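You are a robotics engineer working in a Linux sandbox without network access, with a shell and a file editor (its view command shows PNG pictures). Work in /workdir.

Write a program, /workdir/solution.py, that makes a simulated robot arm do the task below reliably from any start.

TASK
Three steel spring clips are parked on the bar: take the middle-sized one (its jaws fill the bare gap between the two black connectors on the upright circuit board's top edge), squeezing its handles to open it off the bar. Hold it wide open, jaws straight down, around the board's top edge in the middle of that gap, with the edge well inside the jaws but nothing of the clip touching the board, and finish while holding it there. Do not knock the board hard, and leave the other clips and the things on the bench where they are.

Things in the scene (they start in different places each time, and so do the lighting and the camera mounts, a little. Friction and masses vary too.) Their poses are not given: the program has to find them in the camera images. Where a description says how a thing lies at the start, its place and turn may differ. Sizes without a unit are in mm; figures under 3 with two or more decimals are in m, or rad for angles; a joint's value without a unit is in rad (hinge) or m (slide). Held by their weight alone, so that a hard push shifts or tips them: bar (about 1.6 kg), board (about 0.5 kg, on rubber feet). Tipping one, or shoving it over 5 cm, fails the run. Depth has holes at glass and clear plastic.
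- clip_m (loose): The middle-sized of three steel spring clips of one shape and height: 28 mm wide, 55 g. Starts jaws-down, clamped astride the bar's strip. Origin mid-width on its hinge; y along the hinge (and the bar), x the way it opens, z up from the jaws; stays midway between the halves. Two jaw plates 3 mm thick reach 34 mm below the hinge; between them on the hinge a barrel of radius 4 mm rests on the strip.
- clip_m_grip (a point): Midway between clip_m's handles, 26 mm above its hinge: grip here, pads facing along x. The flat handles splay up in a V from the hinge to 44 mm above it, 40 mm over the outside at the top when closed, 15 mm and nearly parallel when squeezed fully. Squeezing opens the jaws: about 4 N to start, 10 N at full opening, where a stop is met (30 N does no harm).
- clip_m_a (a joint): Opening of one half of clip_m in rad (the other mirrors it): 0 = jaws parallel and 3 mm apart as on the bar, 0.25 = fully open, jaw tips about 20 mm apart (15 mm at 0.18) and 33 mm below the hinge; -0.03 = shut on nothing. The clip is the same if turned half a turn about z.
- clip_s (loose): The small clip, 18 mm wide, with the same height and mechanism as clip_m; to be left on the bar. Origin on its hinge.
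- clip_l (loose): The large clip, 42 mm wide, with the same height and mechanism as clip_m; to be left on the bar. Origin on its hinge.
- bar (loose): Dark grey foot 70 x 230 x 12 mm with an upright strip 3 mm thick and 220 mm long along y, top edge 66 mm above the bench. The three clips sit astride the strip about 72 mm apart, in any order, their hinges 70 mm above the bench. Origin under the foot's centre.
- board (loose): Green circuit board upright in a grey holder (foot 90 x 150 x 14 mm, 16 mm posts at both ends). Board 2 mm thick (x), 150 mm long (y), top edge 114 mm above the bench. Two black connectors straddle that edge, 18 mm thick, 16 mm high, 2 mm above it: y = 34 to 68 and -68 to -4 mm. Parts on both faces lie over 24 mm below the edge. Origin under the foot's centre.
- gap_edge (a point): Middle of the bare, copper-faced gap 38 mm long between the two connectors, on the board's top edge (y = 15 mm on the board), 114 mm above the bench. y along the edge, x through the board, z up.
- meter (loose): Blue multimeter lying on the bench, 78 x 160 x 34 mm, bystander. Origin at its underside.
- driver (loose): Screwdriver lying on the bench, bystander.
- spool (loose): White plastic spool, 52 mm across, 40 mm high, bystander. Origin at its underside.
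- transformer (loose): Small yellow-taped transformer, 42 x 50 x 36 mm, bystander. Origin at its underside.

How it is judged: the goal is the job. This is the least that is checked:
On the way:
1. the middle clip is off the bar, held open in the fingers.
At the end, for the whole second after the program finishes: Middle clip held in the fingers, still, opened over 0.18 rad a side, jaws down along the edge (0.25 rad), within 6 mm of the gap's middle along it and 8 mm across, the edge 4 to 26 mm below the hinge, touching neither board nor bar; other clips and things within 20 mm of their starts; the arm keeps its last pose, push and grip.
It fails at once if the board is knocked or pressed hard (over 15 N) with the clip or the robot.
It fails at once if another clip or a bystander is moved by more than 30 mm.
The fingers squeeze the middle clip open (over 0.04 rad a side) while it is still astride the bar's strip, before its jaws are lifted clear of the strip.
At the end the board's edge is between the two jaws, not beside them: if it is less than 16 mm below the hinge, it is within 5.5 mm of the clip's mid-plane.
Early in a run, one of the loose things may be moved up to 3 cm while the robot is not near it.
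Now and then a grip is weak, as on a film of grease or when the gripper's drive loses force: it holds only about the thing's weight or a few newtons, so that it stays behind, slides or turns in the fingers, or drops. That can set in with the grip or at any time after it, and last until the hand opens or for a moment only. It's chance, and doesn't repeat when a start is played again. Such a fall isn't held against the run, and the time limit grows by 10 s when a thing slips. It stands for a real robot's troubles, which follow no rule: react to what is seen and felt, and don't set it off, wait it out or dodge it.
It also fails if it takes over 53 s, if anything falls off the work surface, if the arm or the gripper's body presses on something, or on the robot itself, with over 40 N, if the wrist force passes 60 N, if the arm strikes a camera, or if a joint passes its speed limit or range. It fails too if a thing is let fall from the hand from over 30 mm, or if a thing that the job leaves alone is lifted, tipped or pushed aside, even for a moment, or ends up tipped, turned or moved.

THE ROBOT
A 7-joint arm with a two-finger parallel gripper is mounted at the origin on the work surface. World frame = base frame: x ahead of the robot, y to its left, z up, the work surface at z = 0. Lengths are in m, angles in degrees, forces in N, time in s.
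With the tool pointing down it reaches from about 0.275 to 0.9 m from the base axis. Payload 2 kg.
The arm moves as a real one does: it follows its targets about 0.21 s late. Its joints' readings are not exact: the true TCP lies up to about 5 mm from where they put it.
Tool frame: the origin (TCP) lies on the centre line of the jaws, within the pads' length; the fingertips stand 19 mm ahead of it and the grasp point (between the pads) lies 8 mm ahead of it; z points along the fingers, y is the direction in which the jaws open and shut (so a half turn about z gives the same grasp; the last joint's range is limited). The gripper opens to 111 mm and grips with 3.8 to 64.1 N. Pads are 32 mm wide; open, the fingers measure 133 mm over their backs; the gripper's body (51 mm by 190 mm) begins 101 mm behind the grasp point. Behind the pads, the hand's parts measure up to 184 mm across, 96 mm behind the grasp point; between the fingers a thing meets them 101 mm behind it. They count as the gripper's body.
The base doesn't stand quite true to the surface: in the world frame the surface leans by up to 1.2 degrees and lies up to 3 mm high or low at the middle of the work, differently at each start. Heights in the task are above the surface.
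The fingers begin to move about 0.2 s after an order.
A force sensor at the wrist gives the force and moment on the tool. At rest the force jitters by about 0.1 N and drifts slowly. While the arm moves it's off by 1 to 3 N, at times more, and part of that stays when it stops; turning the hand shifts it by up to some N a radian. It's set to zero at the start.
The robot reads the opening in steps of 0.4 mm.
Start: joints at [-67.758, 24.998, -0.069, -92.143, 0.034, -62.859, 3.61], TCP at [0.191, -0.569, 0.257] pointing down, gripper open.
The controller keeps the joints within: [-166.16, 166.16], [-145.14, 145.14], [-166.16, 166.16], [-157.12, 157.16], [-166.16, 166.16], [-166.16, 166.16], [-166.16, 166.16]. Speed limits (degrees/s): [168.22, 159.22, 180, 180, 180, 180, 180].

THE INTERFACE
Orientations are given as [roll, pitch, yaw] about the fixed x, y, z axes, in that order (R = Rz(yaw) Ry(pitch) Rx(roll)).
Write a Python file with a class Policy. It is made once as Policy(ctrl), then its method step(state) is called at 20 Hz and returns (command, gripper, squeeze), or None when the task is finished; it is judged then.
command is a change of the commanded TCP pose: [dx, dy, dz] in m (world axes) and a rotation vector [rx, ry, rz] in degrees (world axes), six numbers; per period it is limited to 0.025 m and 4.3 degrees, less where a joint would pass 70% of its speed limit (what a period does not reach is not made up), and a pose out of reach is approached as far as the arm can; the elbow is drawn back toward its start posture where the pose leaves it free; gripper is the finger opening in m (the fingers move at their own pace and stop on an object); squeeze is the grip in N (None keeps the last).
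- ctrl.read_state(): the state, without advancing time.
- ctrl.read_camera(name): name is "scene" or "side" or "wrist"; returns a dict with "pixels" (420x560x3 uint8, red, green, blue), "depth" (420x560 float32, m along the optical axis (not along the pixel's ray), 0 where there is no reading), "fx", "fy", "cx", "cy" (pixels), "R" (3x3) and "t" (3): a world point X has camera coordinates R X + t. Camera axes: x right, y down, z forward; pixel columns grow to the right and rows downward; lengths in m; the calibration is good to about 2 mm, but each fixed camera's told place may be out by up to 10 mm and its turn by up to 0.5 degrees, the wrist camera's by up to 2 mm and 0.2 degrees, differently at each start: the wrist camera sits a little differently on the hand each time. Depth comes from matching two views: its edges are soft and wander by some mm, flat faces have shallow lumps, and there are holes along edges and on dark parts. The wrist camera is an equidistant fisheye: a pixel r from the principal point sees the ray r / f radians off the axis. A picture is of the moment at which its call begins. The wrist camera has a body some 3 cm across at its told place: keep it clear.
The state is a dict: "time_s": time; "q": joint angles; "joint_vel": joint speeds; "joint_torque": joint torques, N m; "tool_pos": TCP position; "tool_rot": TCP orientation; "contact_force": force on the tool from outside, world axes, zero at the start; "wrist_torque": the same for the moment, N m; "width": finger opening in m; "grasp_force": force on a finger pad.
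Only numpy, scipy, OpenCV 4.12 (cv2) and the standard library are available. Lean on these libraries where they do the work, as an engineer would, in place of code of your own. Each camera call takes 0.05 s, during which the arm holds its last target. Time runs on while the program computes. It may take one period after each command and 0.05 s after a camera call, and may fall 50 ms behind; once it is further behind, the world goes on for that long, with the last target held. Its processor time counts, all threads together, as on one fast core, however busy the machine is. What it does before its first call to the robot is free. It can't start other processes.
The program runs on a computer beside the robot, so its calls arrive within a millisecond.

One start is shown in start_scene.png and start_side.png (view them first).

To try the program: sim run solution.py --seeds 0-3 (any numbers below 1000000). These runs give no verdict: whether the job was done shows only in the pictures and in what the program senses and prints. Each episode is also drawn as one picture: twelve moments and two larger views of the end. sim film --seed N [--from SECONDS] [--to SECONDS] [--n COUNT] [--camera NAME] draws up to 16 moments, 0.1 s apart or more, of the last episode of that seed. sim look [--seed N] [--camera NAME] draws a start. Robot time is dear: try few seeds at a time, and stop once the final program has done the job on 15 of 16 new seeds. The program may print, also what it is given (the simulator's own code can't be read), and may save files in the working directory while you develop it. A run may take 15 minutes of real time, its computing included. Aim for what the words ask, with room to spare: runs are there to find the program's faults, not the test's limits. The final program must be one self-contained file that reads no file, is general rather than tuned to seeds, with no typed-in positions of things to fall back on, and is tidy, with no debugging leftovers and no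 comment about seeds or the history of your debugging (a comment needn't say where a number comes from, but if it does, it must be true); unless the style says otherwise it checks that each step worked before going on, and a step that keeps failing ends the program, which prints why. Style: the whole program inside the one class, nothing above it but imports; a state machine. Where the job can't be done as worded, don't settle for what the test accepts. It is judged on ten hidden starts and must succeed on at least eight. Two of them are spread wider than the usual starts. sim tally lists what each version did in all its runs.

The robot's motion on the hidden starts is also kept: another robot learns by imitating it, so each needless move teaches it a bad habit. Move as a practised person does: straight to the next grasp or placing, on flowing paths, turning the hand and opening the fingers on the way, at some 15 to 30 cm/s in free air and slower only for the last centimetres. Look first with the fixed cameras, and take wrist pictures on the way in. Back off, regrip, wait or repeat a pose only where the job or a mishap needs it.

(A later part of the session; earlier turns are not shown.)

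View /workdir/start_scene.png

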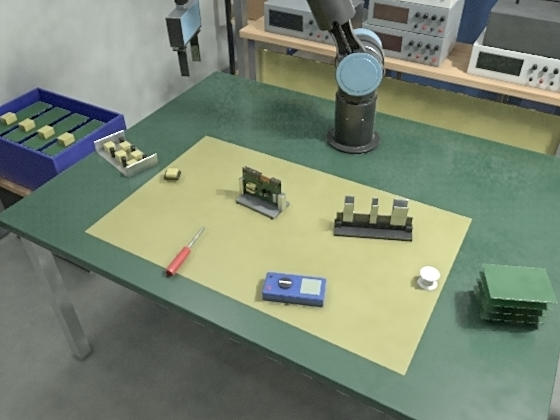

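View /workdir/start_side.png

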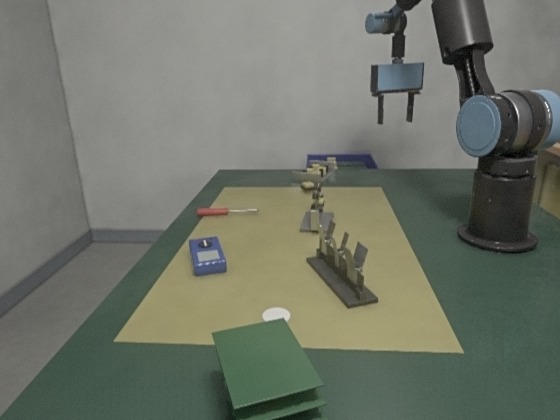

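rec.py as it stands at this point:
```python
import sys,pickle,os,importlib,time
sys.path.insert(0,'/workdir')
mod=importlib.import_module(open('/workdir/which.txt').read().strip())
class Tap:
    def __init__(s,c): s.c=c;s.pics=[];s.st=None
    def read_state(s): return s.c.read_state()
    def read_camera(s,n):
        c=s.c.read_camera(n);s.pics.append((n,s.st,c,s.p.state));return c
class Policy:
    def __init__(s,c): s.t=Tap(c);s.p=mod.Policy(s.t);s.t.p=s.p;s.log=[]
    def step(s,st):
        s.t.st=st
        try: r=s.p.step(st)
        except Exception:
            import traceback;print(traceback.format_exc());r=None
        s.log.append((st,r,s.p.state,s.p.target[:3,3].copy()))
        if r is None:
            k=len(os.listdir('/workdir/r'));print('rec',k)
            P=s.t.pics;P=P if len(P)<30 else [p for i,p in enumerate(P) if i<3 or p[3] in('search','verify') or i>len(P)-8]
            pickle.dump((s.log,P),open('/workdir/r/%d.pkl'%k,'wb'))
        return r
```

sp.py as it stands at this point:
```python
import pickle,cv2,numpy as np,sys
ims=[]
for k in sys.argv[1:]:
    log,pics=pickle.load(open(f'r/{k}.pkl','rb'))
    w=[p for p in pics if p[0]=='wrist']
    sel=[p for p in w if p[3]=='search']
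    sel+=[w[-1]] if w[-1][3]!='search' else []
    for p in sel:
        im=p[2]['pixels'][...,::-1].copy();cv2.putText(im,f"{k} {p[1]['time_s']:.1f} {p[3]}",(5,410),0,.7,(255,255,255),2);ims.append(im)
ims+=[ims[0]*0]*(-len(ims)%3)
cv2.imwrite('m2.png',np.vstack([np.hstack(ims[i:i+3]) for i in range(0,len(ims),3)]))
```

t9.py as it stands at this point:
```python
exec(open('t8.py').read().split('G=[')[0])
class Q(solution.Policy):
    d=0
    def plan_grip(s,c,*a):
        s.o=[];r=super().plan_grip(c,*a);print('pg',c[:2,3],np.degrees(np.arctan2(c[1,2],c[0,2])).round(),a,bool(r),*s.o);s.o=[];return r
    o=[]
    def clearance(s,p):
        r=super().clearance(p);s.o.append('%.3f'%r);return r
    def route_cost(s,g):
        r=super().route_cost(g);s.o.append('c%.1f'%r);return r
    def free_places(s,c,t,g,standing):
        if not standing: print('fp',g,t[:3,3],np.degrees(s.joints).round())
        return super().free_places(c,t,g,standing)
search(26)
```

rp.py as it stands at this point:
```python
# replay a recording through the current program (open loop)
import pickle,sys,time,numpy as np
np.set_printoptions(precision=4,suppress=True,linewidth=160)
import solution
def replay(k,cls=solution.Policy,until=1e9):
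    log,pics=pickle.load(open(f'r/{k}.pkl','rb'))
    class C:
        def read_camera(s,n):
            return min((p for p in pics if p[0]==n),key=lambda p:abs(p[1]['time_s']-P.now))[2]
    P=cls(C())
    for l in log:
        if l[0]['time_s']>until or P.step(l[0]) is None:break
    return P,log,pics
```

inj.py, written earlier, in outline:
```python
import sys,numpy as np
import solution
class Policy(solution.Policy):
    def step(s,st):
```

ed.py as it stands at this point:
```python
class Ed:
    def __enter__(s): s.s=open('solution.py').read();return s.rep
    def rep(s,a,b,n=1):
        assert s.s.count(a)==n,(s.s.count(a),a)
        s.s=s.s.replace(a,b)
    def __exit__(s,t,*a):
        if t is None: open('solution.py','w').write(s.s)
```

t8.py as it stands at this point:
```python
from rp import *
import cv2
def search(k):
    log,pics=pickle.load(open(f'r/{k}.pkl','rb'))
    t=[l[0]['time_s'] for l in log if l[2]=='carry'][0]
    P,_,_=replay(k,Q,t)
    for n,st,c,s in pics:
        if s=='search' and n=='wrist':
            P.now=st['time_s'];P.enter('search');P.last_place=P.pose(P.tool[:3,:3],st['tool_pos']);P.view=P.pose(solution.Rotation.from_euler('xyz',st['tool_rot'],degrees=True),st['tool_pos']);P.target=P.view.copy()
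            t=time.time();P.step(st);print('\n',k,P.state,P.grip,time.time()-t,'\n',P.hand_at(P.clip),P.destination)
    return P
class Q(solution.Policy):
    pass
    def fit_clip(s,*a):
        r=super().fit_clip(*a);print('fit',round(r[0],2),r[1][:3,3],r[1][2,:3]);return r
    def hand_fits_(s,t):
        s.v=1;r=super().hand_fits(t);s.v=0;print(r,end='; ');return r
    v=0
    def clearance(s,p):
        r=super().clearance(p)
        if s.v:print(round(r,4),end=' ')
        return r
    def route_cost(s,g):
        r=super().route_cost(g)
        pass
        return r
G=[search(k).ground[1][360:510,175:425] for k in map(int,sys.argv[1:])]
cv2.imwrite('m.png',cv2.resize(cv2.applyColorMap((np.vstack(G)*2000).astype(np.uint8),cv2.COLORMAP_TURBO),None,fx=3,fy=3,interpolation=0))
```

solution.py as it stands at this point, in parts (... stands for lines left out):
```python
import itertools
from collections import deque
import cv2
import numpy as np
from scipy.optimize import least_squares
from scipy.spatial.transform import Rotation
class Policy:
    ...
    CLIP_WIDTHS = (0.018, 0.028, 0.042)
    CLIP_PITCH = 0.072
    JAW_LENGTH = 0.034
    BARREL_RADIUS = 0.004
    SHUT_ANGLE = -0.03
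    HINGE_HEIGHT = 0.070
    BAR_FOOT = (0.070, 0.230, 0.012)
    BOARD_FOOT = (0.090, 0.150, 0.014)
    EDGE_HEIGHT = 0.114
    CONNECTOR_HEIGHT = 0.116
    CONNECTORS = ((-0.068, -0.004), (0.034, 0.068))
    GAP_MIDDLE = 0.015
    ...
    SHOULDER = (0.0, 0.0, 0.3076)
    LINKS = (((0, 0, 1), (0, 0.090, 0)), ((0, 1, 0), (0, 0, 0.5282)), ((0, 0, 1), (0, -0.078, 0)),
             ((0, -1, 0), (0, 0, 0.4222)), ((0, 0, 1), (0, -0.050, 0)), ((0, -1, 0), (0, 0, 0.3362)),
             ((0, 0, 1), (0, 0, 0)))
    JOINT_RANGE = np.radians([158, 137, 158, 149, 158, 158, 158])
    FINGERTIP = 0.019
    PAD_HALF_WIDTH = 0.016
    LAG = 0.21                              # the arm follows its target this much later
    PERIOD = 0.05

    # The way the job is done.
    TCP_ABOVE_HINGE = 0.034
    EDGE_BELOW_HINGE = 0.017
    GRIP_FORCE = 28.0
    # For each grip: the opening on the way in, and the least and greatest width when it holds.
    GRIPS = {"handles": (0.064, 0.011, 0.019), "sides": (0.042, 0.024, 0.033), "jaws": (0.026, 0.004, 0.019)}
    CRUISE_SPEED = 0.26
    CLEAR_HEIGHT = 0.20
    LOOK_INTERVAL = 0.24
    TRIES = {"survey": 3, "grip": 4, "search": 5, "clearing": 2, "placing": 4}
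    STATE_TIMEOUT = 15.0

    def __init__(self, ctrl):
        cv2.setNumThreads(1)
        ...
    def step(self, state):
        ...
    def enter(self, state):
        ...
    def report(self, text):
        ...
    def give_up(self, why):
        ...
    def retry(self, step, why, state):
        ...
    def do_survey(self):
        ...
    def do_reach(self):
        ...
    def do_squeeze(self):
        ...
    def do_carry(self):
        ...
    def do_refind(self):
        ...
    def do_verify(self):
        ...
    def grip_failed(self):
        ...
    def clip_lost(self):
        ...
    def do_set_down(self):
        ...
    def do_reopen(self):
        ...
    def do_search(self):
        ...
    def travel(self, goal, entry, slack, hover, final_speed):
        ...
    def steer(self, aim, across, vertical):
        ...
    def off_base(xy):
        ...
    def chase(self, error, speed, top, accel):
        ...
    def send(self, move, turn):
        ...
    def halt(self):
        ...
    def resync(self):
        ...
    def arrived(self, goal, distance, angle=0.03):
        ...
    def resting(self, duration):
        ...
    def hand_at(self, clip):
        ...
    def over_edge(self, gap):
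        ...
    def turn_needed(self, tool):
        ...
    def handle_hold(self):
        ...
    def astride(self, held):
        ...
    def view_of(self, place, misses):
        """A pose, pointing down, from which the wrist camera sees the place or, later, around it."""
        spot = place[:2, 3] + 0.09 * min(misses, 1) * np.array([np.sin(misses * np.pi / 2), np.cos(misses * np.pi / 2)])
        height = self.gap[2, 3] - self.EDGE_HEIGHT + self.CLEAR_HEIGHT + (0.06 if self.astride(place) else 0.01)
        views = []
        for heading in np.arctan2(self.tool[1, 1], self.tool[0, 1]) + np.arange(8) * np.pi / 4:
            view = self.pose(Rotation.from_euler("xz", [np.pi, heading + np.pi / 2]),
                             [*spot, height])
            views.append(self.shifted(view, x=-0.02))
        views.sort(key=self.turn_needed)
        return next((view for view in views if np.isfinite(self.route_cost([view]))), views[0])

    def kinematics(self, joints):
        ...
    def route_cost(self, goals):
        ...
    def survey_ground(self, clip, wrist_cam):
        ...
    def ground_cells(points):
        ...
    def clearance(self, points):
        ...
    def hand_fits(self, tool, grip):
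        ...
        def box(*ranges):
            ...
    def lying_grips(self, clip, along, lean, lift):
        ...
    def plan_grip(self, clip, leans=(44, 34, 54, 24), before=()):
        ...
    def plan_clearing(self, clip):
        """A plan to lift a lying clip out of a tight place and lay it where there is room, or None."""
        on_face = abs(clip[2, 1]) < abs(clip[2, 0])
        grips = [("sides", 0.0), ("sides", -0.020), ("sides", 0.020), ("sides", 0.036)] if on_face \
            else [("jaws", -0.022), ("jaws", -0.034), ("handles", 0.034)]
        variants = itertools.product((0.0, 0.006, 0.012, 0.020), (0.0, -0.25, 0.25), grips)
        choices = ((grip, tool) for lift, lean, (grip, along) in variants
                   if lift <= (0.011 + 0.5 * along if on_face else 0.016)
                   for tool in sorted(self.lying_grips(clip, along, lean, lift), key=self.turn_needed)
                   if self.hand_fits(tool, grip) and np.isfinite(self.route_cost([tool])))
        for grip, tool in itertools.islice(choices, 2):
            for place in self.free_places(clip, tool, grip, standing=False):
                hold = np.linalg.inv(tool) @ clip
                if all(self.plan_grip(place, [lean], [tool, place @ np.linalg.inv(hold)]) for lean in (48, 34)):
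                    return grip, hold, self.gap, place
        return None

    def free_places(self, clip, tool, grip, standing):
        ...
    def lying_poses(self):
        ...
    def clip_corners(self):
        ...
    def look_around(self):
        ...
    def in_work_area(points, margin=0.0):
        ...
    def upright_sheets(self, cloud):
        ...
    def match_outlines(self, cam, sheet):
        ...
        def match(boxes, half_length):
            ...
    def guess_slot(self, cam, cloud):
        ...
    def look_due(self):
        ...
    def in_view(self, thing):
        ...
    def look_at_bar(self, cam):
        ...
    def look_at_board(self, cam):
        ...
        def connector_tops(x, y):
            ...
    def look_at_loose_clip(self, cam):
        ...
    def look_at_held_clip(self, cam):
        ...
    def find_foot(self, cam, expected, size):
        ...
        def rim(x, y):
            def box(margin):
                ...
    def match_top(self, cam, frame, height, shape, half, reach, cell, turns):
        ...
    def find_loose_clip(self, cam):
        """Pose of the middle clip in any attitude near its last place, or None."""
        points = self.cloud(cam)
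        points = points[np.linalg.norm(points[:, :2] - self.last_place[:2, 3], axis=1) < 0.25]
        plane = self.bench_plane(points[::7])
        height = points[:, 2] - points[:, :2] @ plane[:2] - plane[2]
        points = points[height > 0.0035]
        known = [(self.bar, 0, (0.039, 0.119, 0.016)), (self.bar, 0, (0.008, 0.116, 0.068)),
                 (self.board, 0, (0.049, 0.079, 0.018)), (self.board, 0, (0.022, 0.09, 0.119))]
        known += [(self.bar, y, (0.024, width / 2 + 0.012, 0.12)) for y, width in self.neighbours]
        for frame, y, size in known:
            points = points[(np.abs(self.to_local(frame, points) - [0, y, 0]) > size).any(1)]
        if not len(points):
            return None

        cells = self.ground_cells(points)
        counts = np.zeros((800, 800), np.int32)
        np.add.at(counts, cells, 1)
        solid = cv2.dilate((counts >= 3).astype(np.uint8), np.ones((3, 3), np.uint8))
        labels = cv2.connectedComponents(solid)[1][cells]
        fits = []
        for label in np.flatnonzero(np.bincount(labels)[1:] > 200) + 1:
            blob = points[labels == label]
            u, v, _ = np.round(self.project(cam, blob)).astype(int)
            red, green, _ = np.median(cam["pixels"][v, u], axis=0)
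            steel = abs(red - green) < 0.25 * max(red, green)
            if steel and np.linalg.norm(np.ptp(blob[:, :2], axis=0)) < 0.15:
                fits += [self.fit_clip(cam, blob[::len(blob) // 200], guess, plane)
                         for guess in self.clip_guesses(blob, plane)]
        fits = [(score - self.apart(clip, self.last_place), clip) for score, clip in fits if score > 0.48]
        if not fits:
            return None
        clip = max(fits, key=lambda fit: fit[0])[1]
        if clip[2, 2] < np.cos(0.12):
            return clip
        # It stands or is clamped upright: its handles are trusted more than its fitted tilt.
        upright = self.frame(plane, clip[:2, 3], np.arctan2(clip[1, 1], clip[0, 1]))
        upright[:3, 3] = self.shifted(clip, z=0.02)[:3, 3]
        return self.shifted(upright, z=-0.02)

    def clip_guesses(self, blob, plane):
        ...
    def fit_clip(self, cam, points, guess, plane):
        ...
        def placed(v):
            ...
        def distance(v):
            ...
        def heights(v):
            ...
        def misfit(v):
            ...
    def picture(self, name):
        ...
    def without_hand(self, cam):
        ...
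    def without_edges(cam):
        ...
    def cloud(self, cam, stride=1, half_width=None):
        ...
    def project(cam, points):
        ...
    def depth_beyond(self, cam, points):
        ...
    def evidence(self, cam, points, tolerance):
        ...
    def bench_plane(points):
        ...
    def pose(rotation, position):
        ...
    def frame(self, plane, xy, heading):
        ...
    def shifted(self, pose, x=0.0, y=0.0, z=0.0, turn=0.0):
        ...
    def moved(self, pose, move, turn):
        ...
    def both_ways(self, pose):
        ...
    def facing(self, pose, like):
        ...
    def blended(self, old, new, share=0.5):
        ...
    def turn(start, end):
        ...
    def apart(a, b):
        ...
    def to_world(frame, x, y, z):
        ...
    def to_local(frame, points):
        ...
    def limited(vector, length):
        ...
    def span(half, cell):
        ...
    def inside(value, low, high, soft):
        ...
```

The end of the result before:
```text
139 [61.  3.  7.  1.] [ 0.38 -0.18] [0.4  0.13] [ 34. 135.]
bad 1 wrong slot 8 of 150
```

```bash
cd /workdir; r(){ echo "$2" > mode.txt; sim run rec.py --seeds $1 | grep -v "^1 run\|drawn\|printed"; }; r 30 "open 0.35 0.2"; r 31 "open 1.1 0.2"; r 32 "open 2.6 0.2"; r 33 "weak 0.3"
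```

```text
seed 30: ran (9.55 s, 0.55 s of it while the program computed)
  peaks (forces smoothed over 0.04 s; joint_speed as a share of its limit): {'wrist_N': 15.37, 'joint_speed': 0.19}
     5.35 s: clip gripped
    inject open 5.7
     6.40 s: the clip has left the fingers
     7.60 s: giving up: the clip lies where the fingers cannot take it
    rec 34
seed 31: ran (8.9 s, 0.65 s of it while the program computed)
  peaks (forces smoothed over 0.04 s; joint_speed as a share of its limit): {'wrist_N': 16.15, 'joint_speed': 0.29}
     4.35 s: clip gripped
    inject open 5.45
     6.15 s: the clip has left the fingers
     6.85 s: giving up: the clip lies where the fingers cannot take it
    rec 35
seed 32: ran (10.5 s)
  peaks (forces smoothed over 0.04 s; joint_speed as a share of its limit): {'wrist_N': 15.62, 'joint_speed': 0.16}
     5.05 s: clip gripped
    inject open 7.65
     8.15 s: the clip has slid 5 mm and turned 2 degrees
     8.40 s: the clip has slid 6 mm and turned 1 degrees
     9.15 s: holding the clip open around the edge; off by -0.6 mm across, -0.5 mm along, 0.4 mm in height; contact 0.2 N
    rec 36
seed 33: ran (19.15 s)
  peaks (forces smoothed over 0.04 s; joint_speed as a share of its limit): {'wrist_N': 18.47, 'joint_speed': 0.39}
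     4.20 s: clip gripped
    inject weak 4.55
     4.60 s: the grip gave way: standing the clip on the bench
    10.20 s: clip found: taking it by the handles
    12.65 s: clip gripped
    17.80 s: holding the clip open around the edge; off by -0.2 mm across, 0.1 mm along, 0.3 mm in height; contact 0.3 N
    rec 37
```

```bash
cd /workdir; python3 sp.py 34 35 36; cat > t9.py <<'E'
exec(open('t8.py').read().split('G=[')[0])
class Q(solution.Policy):
    def survey_ground(s,c,*a): print('clip',c[:3,3],'up',c[2,:3],'bar',s.to_local(s.bar,c[:3,3]),c[:3,2]@s.bar[:3,:3],'board',s.to_local(s.board,c[:3,3]),c[:3,2]@s.board[:3,:3]);return super().survey_ground(c,*a)
    def hand_fits(s,t,g):
        s.o=[];r=super().hand_fits(t,g);print(g,*s.o,end=' | ');return r
    o=[]
    def clearance(s,p):
        r=super().clearance(p);s.o.append('%.0f'%(r*1e3));return r
search(34);search(35)
E
python3 t9.py | cut -c1-1800
```

View /workdir/m2.png

```text
 5.35 s: clip gripped
clip [0.5216 0.2492 0.0148] up [-0.0061  1.     -0.0029] bar [-0.1045  0.0203  0.0153] [-0.9611 -0.2757 -0.0156] board [-0.2124  0.2996  0.0096] [ 0.673   0.7396 -0.0097]
handles 4 62 |  7.60 s: clip found: taking it by the handles

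 34 reach handles 2.864842176437378 
 [[ 0.6658  0.3839 -0.6397  0.5609]
 [ 0.2723 -0.9233 -0.2707  0.2657]
 [-0.6946  0.0061 -0.7193  0.0295]
 [ 0.      0.      0.      1.    ]] None
 4.35 s: clip gripped
clip [0.5569 0.0498 0.0331] up [ 0.0581  0.9841 -0.1676] bar [-0.0128  0.3472  0.0272] [ 0.7565  0.6254 -0.1914] board [0.0335 0.0057 0.0288] [ 0.5159  0.835  -0.1914]
handles -93 | handles -97 | handles -100 | handles -96 | jaws -93 | jaws -93 | jaws -91 | jaws -91 | handles -102 | handles -102 | jaws -93 | jaws -93 | jaws -91 | jaws -91 | handles -102 | handles -102 | jaws -92 | jaws -92 | jaws -90 | jaws -90 | handles -98 | handles -98 | jaws -87 | jaws -87 | jaws -85 | jaws -85 | handles -96 | handles -96 | jaws -87 | jaws -87 | jaws -85 | jaws -85 | handles -96 | handles -96 | jaws -86 | jaws -86 | jaws -84 | jaws -84 | handles -92 | handles -92 | jaws -81 | jaws -81 | jaws -79 | jaws -79 | handles -90 | handles -90 | jaws -81 | jaws -81 | jaws -79 | jaws -79 | handles -90 | handles -90 | jaws -80 | jaws -80 | jaws -78 | jaws -78 | handles -86 | handles -86 |  6.85 s: giving up: the clip lies where the fingers cannot take it

 35 failed handles 3.1351168155670166 
 [[-0.0246 -0.9995  0.0218  0.5638]
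 [-0.9996  0.0249  0.011  -0.2284]
 [-0.0115 -0.0215 -0.9997  0.1069]
 [ 0.      0.      0.      1.    ]] None
```

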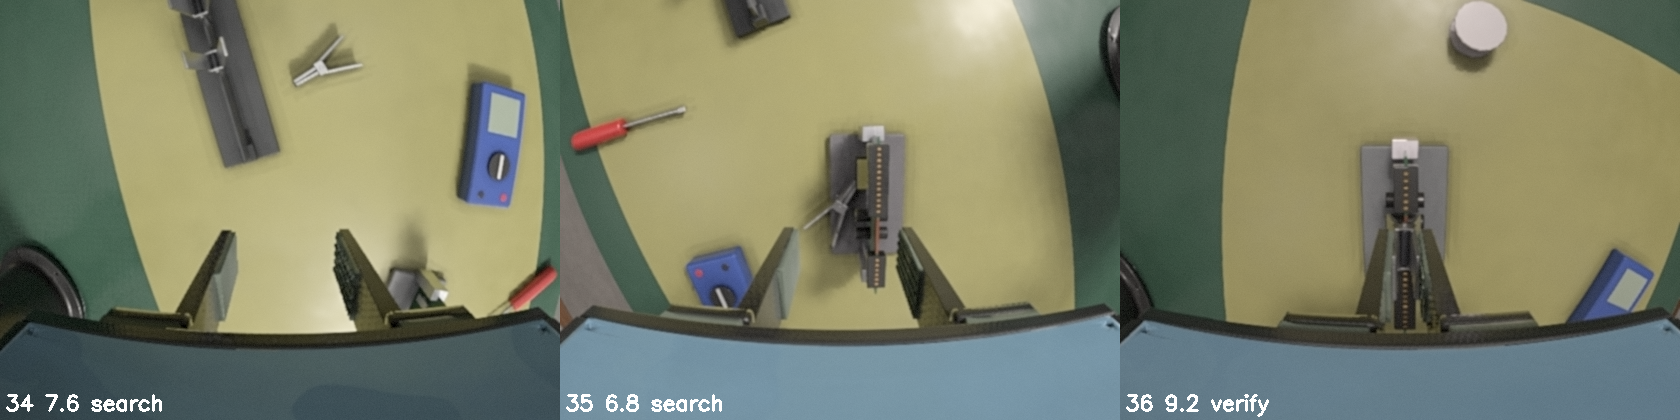

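```bash
cd /workdir; echo "open 0.35 0.2" > mode.txt; cat > t10.py <<'E'
from rp import *
import inj
class Q(inj.Policy):
    def fit_clip(s,*a):
        r=super().fit_clip(*a);print('fit',round(r[0],2),r[1][:3,3],r[1][2,:3],s.apart(r[1],s.last_place).round(2));return r
    def look_at_board(s,c):
        b=s.board[:3,3];r=super().look_at_board(c);print('board',r,b,s.board[:3,3]);return r
    def survey_ground(s,c,*a): print('clip',c[:3,3],'up',c[2,:3]);return super().survey_ground(c,*a)
replay(34,Q)
E
python3 t10.py
```

```text
 5.35 s: clip gripped
inject open 5.7
 6.40 s: the clip has left the fingers
board False [ 0.5868 -0.1123  0.0117] [ 0.5868 -0.1123  0.0117]
fit 0.22 [0.5305 0.266  0.0153] [-0.0042  0.9994 -0.0349] 0.14
fit 0.21 [0.5291 0.2517 0.0166] [-0.9957  0.0111  0.0923] 0.13
fit 0.18 [0.5343 0.272  0.0172] [-0.3553  0.9312  0.0812] 0.15
fit 0.22 [0.5287 0.2498 0.0165] [-0.9894  0.0886  0.1154] 0.13
fit 0.58 [0.5216 0.2492 0.0148] [-0.0062  1.     -0.0029] 0.13
fit 0.39 [0.5242 0.2487 0.0177] [-0.6318  0.7604  0.1505] 0.13
fit 0.24 [0.5398 0.2507 0.018 ] [ 0.0455  0.9957 -0.0803] 0.14
fit 0.21 [0.5285 0.2512 0.0166] [-0.9957 -0.0026  0.0922] 0.13
fit 0.42 [ 0.631  -0.0346  0.0353] [0.354  0.0046 0.9352] 0.25
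fit 0.25 [ 0.626  -0.0342  0.0378] [ 0.2826 -0.2215  0.9333] 0.25
fit 0.72 [0.6895 0.0996 0.021 ] [-0.0014  0.9958 -0.0916] 0.24
fit 0.7 [0.701  0.0991 0.0221] [-0.1038  0.9852  0.1361] 0.25
fit 0.66 [0.6997 0.0965 0.0209] [-0.0762  0.9962 -0.041 ] 0.25
fit 0.64 [0.6996 0.0959 0.0206] [-0.0929  0.9911  0.0958] 0.25
clip [0.6895 0.0996 0.021 ] up [-0.0014  0.9958 -0.0916]
 7.60 s: giving up: the clip lies where the fingers cannot take it
```

```bash
cd /workdir; python3 - <<'E'
from ed import Ed
with Ed() as rep:
    rep('''            red, green, _ = np.median(cam["pixels"][v, u], axis=0)
            steel = abs(red - green) < 0.25 * max(red, green)
            if steel and np.linalg.norm(np.ptp(blob[:, :2], axis=0)) < 0.15:
''','''            red, green, blue = np.median(cam["pixels"][v, u], axis=0)
            steel = abs(red - green) < 0.25 * max(red, green) and blue < 1.3 * green
            whole = np.linalg.norm(blob[:, :2] - self.last_place[:2, 3], axis=1).max() < radius - 0.005
            if steel and whole and np.linalg.norm(np.ptp(blob[:, :2], axis=0)) < 0.15:
''')
    rep('''        points = self.cloud(cam)
        points = points[np.linalg.norm(points[:, :2] - self.last_place[:2, 3], axis=1) < 0.25]
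''','''        points, radius = self.cloud(cam), 0.27
        points = points[np.linalg.norm(points[:, :2] - self.last_place[:2, 3], axis=1) < radius]
''')
    rep('''    GRIPS = {"handles": (0.064, 0.011, 0.019), "sides": (0.042, 0.024, 0.033), "jaws": (0.026, 0.004, 0.019)}
''','''    GRIPS = {"handles": (0.064, 0.011, 0.019), "sides": (0.042, 0.024, 0.033),
             "jaws": (0.026, 0.004, 0.019), "one handle": (0.016, 0.0015, 0.007)}
''')
    rep('''        grips = [("sides", 0.0), ("sides", -0.020), ("sides", 0.020), ("sides", 0.036)] if on_face \\
            else [("jaws", -0.022), ("jaws", -0.034), ("handles", 0.034)]
''','''        if on_face:
            grips = [("sides", clip, along) for along in (0.0, -0.020, 0.020, 0.036)]
        else:
            handles = [clip @ self.pose(Rotation.from_euler("y", side * 0.29), [side * 0.0055, 0, 0])
                       for side in (-1, 1)]
            grips = [("jaws", clip, -0.022), ("jaws", clip, -0.034), ("handles", clip, 0.034)]
            grips += [("one handle", handle, 0.046) for handle in handles]
''')
    rep("(grip, along) in variants","(grip, part, along) in variants")
    rep("sorted(self.lying_grips(clip, along, lean, lift), key","sorted(self.lying_grips(part, along, lean, lift), key")
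    rep('''            view = self.pose(Rotation.from_euler("xz", [np.pi, heading + np.pi / 2]),
                             [*spot, height])''','''            view = self.pose(Rotation.from_euler("xz", [np.pi, heading + np.pi / 2]), [*spot, height])''')
    rep('''        spot = place[:2, 3] + 0.09 * min(misses, 1) * np.array([np.sin(misses * np.pi / 2), np.cos(misses * np.pi / 2)])
''','''        bearing = misses * np.pi / 2
        spot = place[:2, 3] + 0.09 * min(misses, 1) * np.array([np.sin(bearing), np.cos(bearing)])
''')
E
python3 t10.py | tail -2; python3 t8.py 35 | grep -E "s: |reach|fail";  r(){ echo "$2" > mode.txt; sim run rec.py --seeds $1 | grep -v "^1 run\|drawn\|printed"; }; r 30 "open 0.35 0.2"; r 31 "open 1.1 0.2"
```

```text
clip [0.5216 0.2492 0.0148] up [-0.0062  1.     -0.0026]
 7.60 s: clip found: taking it by the handles
 4.35 s: clip gripped
 6.85 s: clip found in a tight place: lifting it clear
 35 reach one handle 2.1944289207458496 
seed 30: ran (27.87 s, 0.23 s of it while the program computed)
  peaks (forces smoothed over 0.04 s; joint_speed as a share of its limit): {'wrist_N': 34.26, 'joint_speed': 0.32}
     5.35 s: clip gripped
    inject open 5.7
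     6.40 s: the clip has left the fingers
     7.60 s: clip found: taking it by the handles
    11.53 s: clip gripped
    26.57 s: giving up: 'carry' does not come to an end
    rec 38
seed 31: ran (38.73 s, 0.53 s of it while the program computed)
  peaks (forces smoothed over 0.04 s; joint_speed as a share of its limit): {'wrist_N': 40.73, 'joint_speed': 0.31}
     4.35 s: clip gripped
    inject open 5.45
     6.15 s: the clip has left the fingers
     6.85 s: clip found in a tight place: lifting it clear
    12.07 s: clip gripped
    18.98 s: clip found: taking it by the handles
    22.43 s: clip gripped
    37.43 s: giving up: 'carry' does not come to an end
    rec 39
```

```bash
cd /workdir; python3 - <<'E'
import pickle,numpy as np
np.set_printoptions(precision=1,suppress=True,linewidth=160)
for k,t0 in ((38,10.6),(39,21.5)):
    log,_=pickle.load(open(f'r/{k}.pkl','rb'))
    L=[l for l in log if l[0]['time_s']>t0]
    for st,r,s,t in L[:28:2]+L[28:200:8]: print(round(st['time_s'],2),s,t*1e3,st['tool_pos']*1e3,st['tool_rot'],st['contact_force'],round(st['width']*1e3),st['q'].round())
E
python3 sp.py 38 39
```

View /workdir/m2.png

```text
10.62 reach [560.5 265.5  34.8] [560.7 265.5  42.6] [179.7  43.8  22.6] [ 0.  -0.6 -0.2] 64 [  25.   67.    6.  -54.   -1. -103.    7.]
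10.72 reach [560.5 265.5  32.1] [560.4 265.4  39.9] [179.6  43.9  22.4] [-0.3 -0.5 -0.3] 64 [  25.   67.    6.  -54.   -1. -103.    7.]
10.82 reach [560.5 265.5  30.6] [560.4 265.4  37. ] [179.5  44.   22.3] [-0.5 -0.5  0.2] 64 [  25.   68.    6.  -54.   -1. -103.    7.]
10.93 reach [560.5 265.5  30. ] [560.6 265.5  34.2] [179.5  44.   22.3] [ 0.  -0.4 -0.2] 64 [  25.   68.    7.  -54.   -2. -102.    7.]
11.03 squeeze [560.5 265.5  29.7] [560.8 265.7  32. ] [179.5  44.   22.2] [-0.  -0.1  0.1] 64 [  24.   68.    7.  -54.   -2. -102.    8.]
11.12 squeeze [560.5 265.5  29.6] [560.8 265.7  30.9] [179.5  44.   22.2] [-0.1 -0.4 -0.1] 64 [  24.   68.    7.  -54.   -2. -102.    8.]
11.22 squeeze [560.5 265.5  29.6] [560.7 265.6  30.2] [179.5  44.   22.2] [ 0.1 -0.4  0.1] 64 [  24.   68.    7.  -54.   -2. -102.    8.]
11.32 squeeze [560.5 265.5  29.6] [560.5 265.5  29.7] [179.5  44.   22.2] [ 0.1 -0.3  0.1] 58 [  24.   68.    8.  -54.   -2. -102.    8.]
11.43 squeeze [560.5 265.5  29.6] [560.4 265.4  29.4] [179.5  44.   22.2] [ 0.3 -0.2  3. ] 33 [  24.   68.    8.  -54.   -2. -102.    8.]
11.53 carry [560.5 265.5  29.6] [560.2 265.1  29.4] [179.5  44.1  22.2] [ 0.6 -0.   6.1] 15 [  24.   68.    8.  -54.   -3. -102.    8.]
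11.62 carry [560.5 265.5  34.4] [560.2 265.1  29.4] [179.5  44.1  22.2] [ 0.6 -0.1  5. ] 15 [  24.   68.    8.  -54.   -3. -102.    8.]
11.72 carry [560.5 265.5  45.6] [560.2 265.2  29.5] [179.5  44.1  22.2] [ 0.2 -0.4  0. ] 15 [  24.   68.    8.  -54.   -3. -102.    8.]
11.82 carry [560.5 265.5  63.2] [560.1 265.6  31.6] [179.5  44.   22.2] [-0.5 -0.  -1.1] 15 [  24.   68.    9.  -54.   -3. -102.    8.]
11.93 carry [560.5 265.5  85.2] [559.8 265.4  40.5] [179.5  44.1  22.2] [-1.2  0.2 -1.8] 15 [  24.   67.    9.  -55.   -3. -103.    8.]
12.03 carry [560.5 265.5 107.2] [560.3 265.2  55.8] [179.5  44.1  22.2] [-0.6  0.1 -1.3] 15 [  24.   66.    9.  -55.   -3. -104.    9.]
12.43 carry [561.7 254.8 189.3] [560.9 265.5 140.7] [179.4  43.9  22.2] [-0.  -0.5 -0.9] 15 [  23.   60.    9.  -54.   -3. -110.    9.]
12.82 carry [571.3 163.7 228.4] [564.9 226.1 207.7] [170.8  40.5   9.6] [-0.2  1.3 -0.8] 15 [  22.   54.    6.  -57.   -2. -111.   15.]
13.22 carry [582.2  60.2 235. ] [575.6 126.2 233.4] [158.1  29.7 -11.8] [-0.9  0.8  0.5] 15 [  20.   48.   -2.  -64.   -4. -103.   24.]
13.68 carry [599.3 -37.8 233.8] [587.7  14.2 236.5] [150.7  14.7 -30.2] [ 0.5  0.7 -1.6] 15 [ 17.  45. -10. -71.  -7. -94.  36.]
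14.18 carry [607.6 -72.1 229.4] [604.  -62.  234.1] [148.8  -2.7 -47.2] [-0.1 -0.4 -0.3] 15 [ 17.  45. -17. -74. -10. -85.  53.]
14.68 carry [607.6 -74.1 224.5] [607.  -74.3 229.2] [152.  -19.8 -64.3] [-0.1 -0.3 -0.3] 15 [ 22.  46. -23. -77. -11. -80.  76.]
15.18 carry [607.5 -74.4 214.8] [606.8 -74.7 223.3] [161.8 -35.  -85.4] [ 0.5 -0.1 -0.6] 15 [ 27.  50. -28. -78. -12. -77. 100.]
15.68 carry [601.8 -87.1 204.5] [604.7 -80.3 209. ] [ 176.7  -44.3 -109. ] [-0.4  1.  -0.5] 15 [ 30.  54. -32. -78. -13. -76. 121.]
16.18 carry [601.4 -87.9 187.5] [601.1 -87.8 199.8] [-178.9  -45.8 -116.3] [-0.3 -0.3 -0.8] 15 [ 29.  55. -31. -79. -15. -77. 127.]
16.68 carry [601.4 -87.8 178.3] [601.7 -90.  185.2] [-178.6  -46.5 -116.5] [ 1.8  7.6 26. ] 15 [ 28.  55. -28. -79. -17. -76. 130.]
17.18 carry [601.5 -87.7 178.2] [601.8 -90.2 184.6] [-178.5  -46.7 -116.6] [ 1.1  7.8 29.2] 15 [ 27.  54. -26. -80. -19. -76. 131.]
17.68 carry [601.4 -87.9 178.2] [601.8 -90.2 184.7] [-178.5  -46.7 -116.6] [ 1.2  8.3 30.1] 15 [ 26.  53. -24. -80. -20. -77. 132.]
18.18 carry [601.4 -87.9 178.2] [601.9 -90.2 184.8] [-178.5  -46.7 -116.6] [ 1.2  8.6 30.8] 15 [ 26.  53. -23. -81. -21. -77. 133.]
18.68 carry [601.4 -87.8 178.2] [601.9 -90.2 184.8] [-178.5  -46.7 -116.6] [ 1.2  8.7 31.2] 15 [ 25.  52. -21. -81. -22. -77. 134.]
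19.18 carry [601.4 -87.8 178.2] [601.9 -90.2 184.9] [-178.5  -46.7 -116.6] [ 1.3  8.7 31.2] 15 [ 24.  52. -20. -81. -23. -78. 134.]
19.68 carry [601.4 -87.9 178.2] [601.9 -90.2 184.9] [-178.5  -46.7 -116.6] [ 1.3  9.1 31.5] 15 [ 24.  51. -19. -81. -24. -78. 135.]
20.18 carry [601.4 -87.9 178.2] [601.9 -90.2 184.9] [-178.5  -46.7 -116.6] [ 1.3  9.  31.8] 15 [ 23.  51. -18. -82. -24. -78. 136.]
20.68 carry [601.3 -88.  178.3] [601.9 -90.2 185. ] [-178.5  -46.7 -116.6] [ 1.3  9.3 32. ] 15 [ 23.  51. -17. -82. -25. -78. 136.]
21.18 carry [601.4 -87.9 178.3] [601.9 -90.2 185. ] [-178.5  -46.7 -116.6] [ 1.4  9.4 32.1] 15 [ 23.  51. -17. -82. -25. -78. 136.]
21.68 carry [601.3 -88.  178.3] [601.9 -90.2 185. ] [-178.5  -46.7 -116.6] [ 1.4  9.4 32.4] 15 [ 22.  50. -16. -82. -26. -78. 137.]
22.18 carry [601.3 -88.  178.3] [601.9 -90.2 185.1] [-178.5  -46.7 -116.6] [ 1.5  9.5 32.2] 15 [ 22.  50. -16. -82. -26. -79. 137.]
21.53 reach [427.5 229.4  36.5] [427.5 229.4  44.7] [175.8  43.6  27.7] [-0.2 -0.3  0.4] 64 [ 30.  55.   6. -84.  -4. -85.   7.]
21.63 reach [427.5 229.4  34. ] [427.3 229.1  42.1] [175.8  43.8  27.8] [-0.1  0.3  0.2] 64 [ 30.  55.   6. -84.  -4. -85.   7.]
21.73 reach [427.5 229.4  32.7] [427.5 229.2  39. ] [175.9  43.9  27.8] [-0.7  0.2 -0.2] 64 [ 30.  55.   6. -84.  -4. -85.   7.]
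21.83 reach [427.5 229.4  32.2] [427.4 229.3  36.2] [175.9  43.9  27.8] [-0.1 -0.1 -0.1] 64 [ 30.  56.   6. -84.  -4. -85.   7.]
21.93 squeeze [427.5 229.4  32. ] [427.3 229.4  34.2] [175.9  43.9  27.9] [-0.7 -0.2 -0.2] 64 [ 30.  56.   6. -84.  -4. -85.   7.]
22.03 squeeze [427.5 229.4  31.9] [427.3 229.6  33.2] [175.9  43.9  27.9] [-0.6 -0.2  0.2] 64 [ 30.  56.   6. -84.  -4. -84.   7.]
22.13 squeeze [427.5 229.4  31.9] [427.4 229.5  32.9] [175.9  43.9  27.9] [-0.5  0.1  0. ] 64 [ 30.  56.   6. -84.  -4. -84.   7.]
22.23 squeeze [427.5 229.4  31.9] [427.6 229.3  32.7] [175.8  43.9  27.8] [-0.5  0.1  0.1] 58 [ 30.  56.   6. -84.  -4. -84.   7.]
22.33 squeeze [427.5 229.4  31.9] [427.6 229.2  32.7] [175.8  43.9  27.8] [-0.  -0.2  2.7] 33 [ 30.  56.   6. -84.  -4. -84.   7.]
22.43 carry [427.5 229.4  31.9] [427.7 229.   32.8] [175.8  43.9  27.8] [-0.3 -0.2  3.4] 15 [ 30.  56.   6. -84.  -4. -84.   7.]
22.53 carry [427.5 229.4  36.7] [427.7 229.   32.8] [175.8  43.9  27.8] [ 0.1 -0.2  3.8] 15 [ 30.  56.   6. -84.  -4. -84.   7.]
22.63 carry [427.5 229.4  47.9] [427.6 229.1  32.8] [175.8  43.9  27.8] [ 0.2 -0.2  3.4] 15 [ 30.  56.   5. -84.  -4. -84.   7.]
22.73 carry [427.5 229.4  65.5] [427.2 229.7  34.3] [175.9  43.9  27.9] [-0.1  0.5 -1.9] 15 [ 30.  56.   5. -84.  -4. -85.   7.]
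22.83 carry [427.5 229.4  87.5] [426.9 229.5  42.8] [175.9  44.   27.9] [-0.5  0.1 -1.6] 15 [ 30.  55.   5. -84.  -4. -85.   7.]
22.93 carry [427.5 229.4 109.5] [427.3 229.5  58.3] [175.9  44.   27.8] [-0.  -0.2 -0.8] 15 [ 30.  54.   5. -84.  -4. -87.   7.]
23.33 carry [433.7 220.6 191.6] [427.8 229.6 143.9] [175.8  43.8  27.8] [-1.1  0.8 -0.6] 15 [ 30.  47.   5. -83.  -3. -94.   7.]
23.78 carry [492.7 139.9 230.1] [457.2 188.5 215.8] [165.8  39.   12.4] [-0.7 -0.1  0.6] 15 [ 29.  42.   0. -81.  -4. -98.  13.]
24.28 carry [530.1  91.8 232.5] [515.2 110.2 234.2] [153.4  25.8 -11.3] [ 0.9 -1.1 -0.6] 15 [ 26.  42.  -7. -78.  -6. -95.  26.]
24.78 carry [534.3  85.9 232.5] [533.2  86.7 233.9] [147.9   9.5 -30. ] [-0.4 -0.2 -0.6] 15 [ 29.  42. -13. -79.  -7. -89.  46.]
25.28 carry [533.9  84.9 228.5] [534.2  84.7 233.6] [148.2  -7.6 -46.9] [-0.2  0.2 -0.8] 15 [ 34.  42. -19. -82.  -7. -84.  69.]
25.78 carry [533.2  85.  223.7] [533.4  84.6 228.9] [153.7 -23.8 -65.4] [ 0.3  0.4 -0.8] 15 [ 40.  43. -24. -84.  -8. -81.  92.]
26.28 carry [531.1  81.8 211.7] [532.4  84.4 221.8] [166.  -37.  -88.7] [ 0.1  0.2 -0.2] 15 [ 44.  47. -29. -84.  -9. -80. 116.]
26.78 carry [525.2  67.2 206.2] [528.   74.2 213. ] [ 178.8  -42.5 -108.9] [ 0.1  0.2 -0.8] 15 [ 46.  49. -31. -84.  -9. -80. 132.]
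27.28 carry [525.   66.7 186.1] [524.9  66.9 198.5] [-179.3  -43.2 -113. ] [-0.3 -0.3 -1.5] 15 [ 44.  49. -28. -85. -10. -79. 136.]
27.78 carry [525.2  67.1 181.9] [524.7  64.3 187.5] [-179.2  -44.1 -113.1] [-1.3  8.5 33.3] 15 [ 42.  49. -26. -86. -12. -79. 138.]
28.28 carry [525.2  67.2 191.6] [525.   67.  195.3] [-179.3  -43.3 -113.1] [ 0.2  0.2 -0.5] 15 [ 41.  48. -23. -86. -14. -80. 139.]
28.78 carry [525.2  67.3 180.3] [525.1  65.6 188.3] [-179.2  -43.8 -113.1] [-1.8  7.8 27.7] 15 [ 40.  48. -21. -87. -15. -80. 141.]
29.28 carry [525.3  67.4 180.1] [525.2  64.9 187. ] [-179.1  -44.1 -113.2] [-1.2  8.9 35.6] 15 [ 39.  47. -20. -87. -16. -80. 142.]
29.78 carry [525.2  67.3 180. ] [525.3  64.9 187. ] [-179.1  -44.1 -113.2] [-1.5  8.8 36.2] 15 [ 39.  47. -18. -88. -17. -80. 143.]
30.28 carry [525.2  67.3 180. ] [525.4  64.7 187. ] [-179.1  -44.1 -113.2] [-1.1  9.3 36.5] 15 [ 38.  46. -17. -88. -18. -80. 143.]
30.78 carry [525.2  67.3 180. ] [525.4  64.8 187.1] [-179.1  -44.1 -113.2] [-1.1  9.3 36.9] 15 [ 37.  46. -16. -88. -19. -80. 144.]
31.28 carry [525.3  67.4 179.9] [525.4  64.8 187.1] [-179.1  -44.1 -113.2] [-1.2  9.6 37.4] 15 [ 37.  46. -15. -88. -19. -81. 145.]
31.78 carry [525.3  67.4 179.9] [525.4  64.8 187.1] [-179.1  -44.1 -113.2] [-1.2  9.3 37.7] 15 [ 36.  45. -15. -89. -20. -81. 145.]
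32.28 carry [525.3  67.3 179.9] [525.4  64.8 187.2] [-179.1  -44.1 -113.2] [-1.   9.7 37.9] 15 [ 36.  45. -14. -89. -20. -81. 145.]
32.78 carry [525.3  67.3 180. ] [525.4  64.8 187.2] [-179.1  -44.1 -113.2] [-1.2  9.7 37.9] 15 [ 36.  45. -13. -89. -20. -81. 146.]
33.28 carry [525.3  67.3 180. ] [525.4  64.8 187.2] [-179.1  -44.1 -113.2] [-1.1  9.5 37.9] 15 [ 35.  45. -13. -89. -21. -81. 146.]
```

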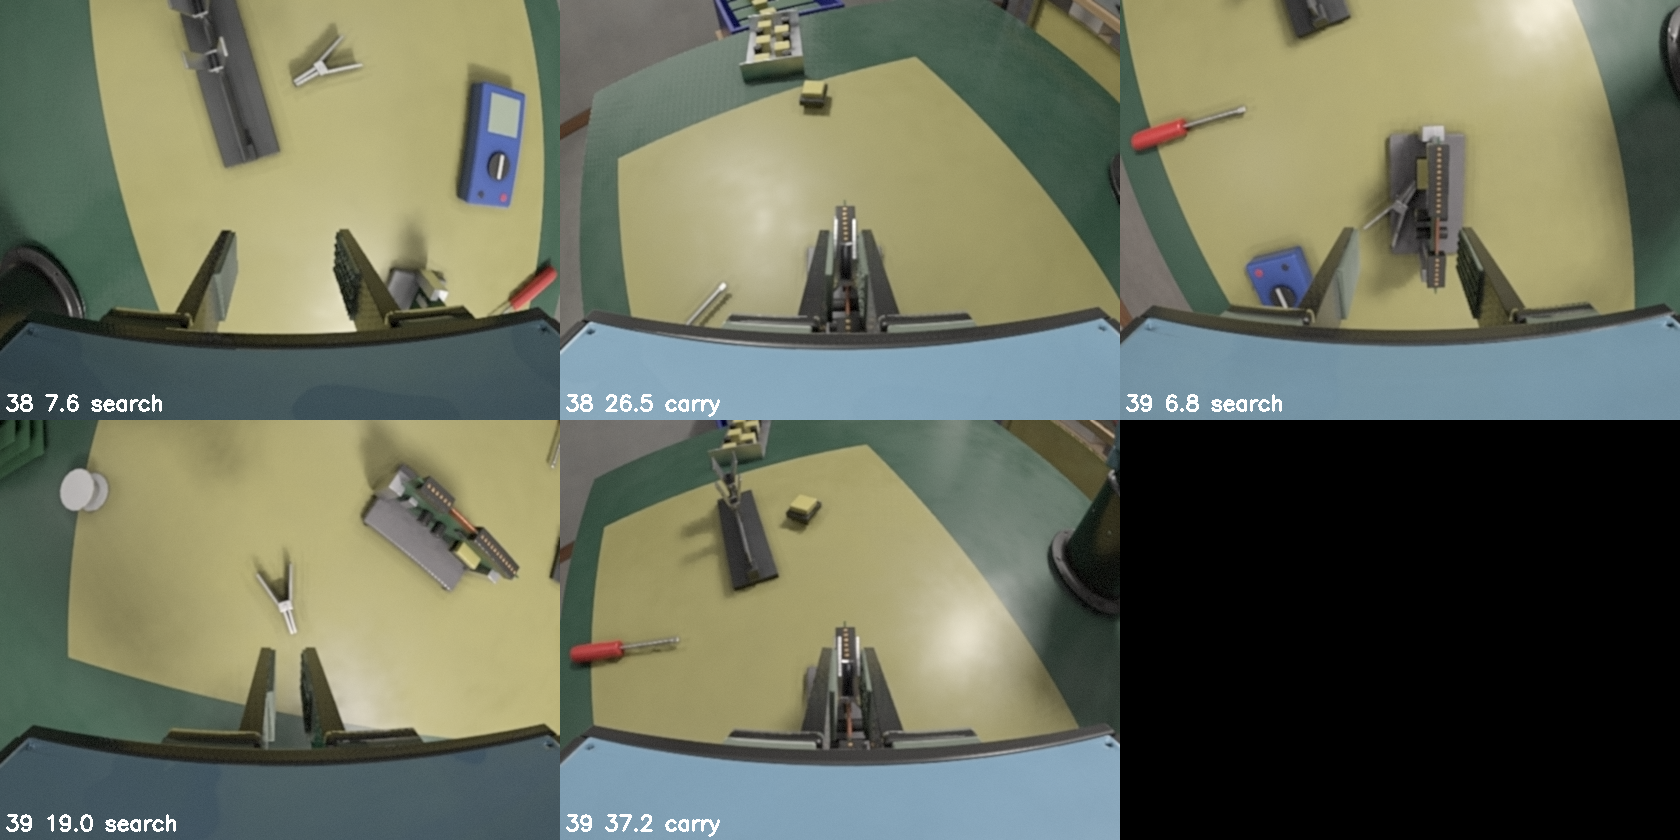

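```bash
cd /workdir; cat > t11.py <<'E'
from rp import *
import cv2
from solution import Rotation
class Q(solution.Policy):
    def match_top(s,cam,frame,h,*a):
        r=super().match_top(cam,frame,h,*a);print('   ',h,round(r[0],2),r[1][:2,3]);return r
ims=[]
for k in (38,39):
    log,pics=pickle.load(open(f'r/{k}.pkl','rb'))
    n,st,c,_=pics[-1];c['name']='wrist';P=Q(None);P.tool=P.pose(Rotation.from_euler('xyz',st['tool_rot'],degrees=True),st['tool_pos'])
    w=P.cloud(c);pl=P.bench_plane(w[np.linalg.norm(w[:,:2]-st['tool_pos'][:2],axis=1)<.3]);R=P.tool[:3,:3]
    T=P.frame(pl,st['tool_pos'][:2],np.arctan2(R[1,0],R[0,0]));print(T[:3,1])
    p=P.to_local(T,w);q=p[(abs(p[:,0])<.05)&(abs(p[:,1])<.15)&(p[:,2]>-.004)&(p[:,2]<.19)]
    im=np.zeros((780,1200),np.uint8);im[((.19-q[:,2])*4000).astype(int),((q[:,1]+.15)*4000).astype(int)]=np.where(abs(q[:,0])<.003,130,60)
    im=cv2.applyColorMap(cv2.dilate(im,np.ones((2,2))),cv2.COLORMAP_TURBO);ims.append(im)
    P.board=P.shifted(T,y=.02);P.gap=T;print(P.look_at_board(c),P.to_local(T,P.gap[:3,3]))
cv2.imwrite('m.png',np.vstack(ims))
E
python3 t11.py
```

View /workdir/m.png

```text
[-0.4478 -0.8941 -0.0038]
    0.014 0.15 [ 0.5804 -0.1241]
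    0.014 0.18 [ 0.5789 -0.1237]
False [0. 0. 0.]
[-0.3937 -0.919  -0.0208]
    0.014 0.14 [0.5039 0.0347]
    0.014 0.17 [0.5021 0.0336]
False [0. 0. 0.]
```

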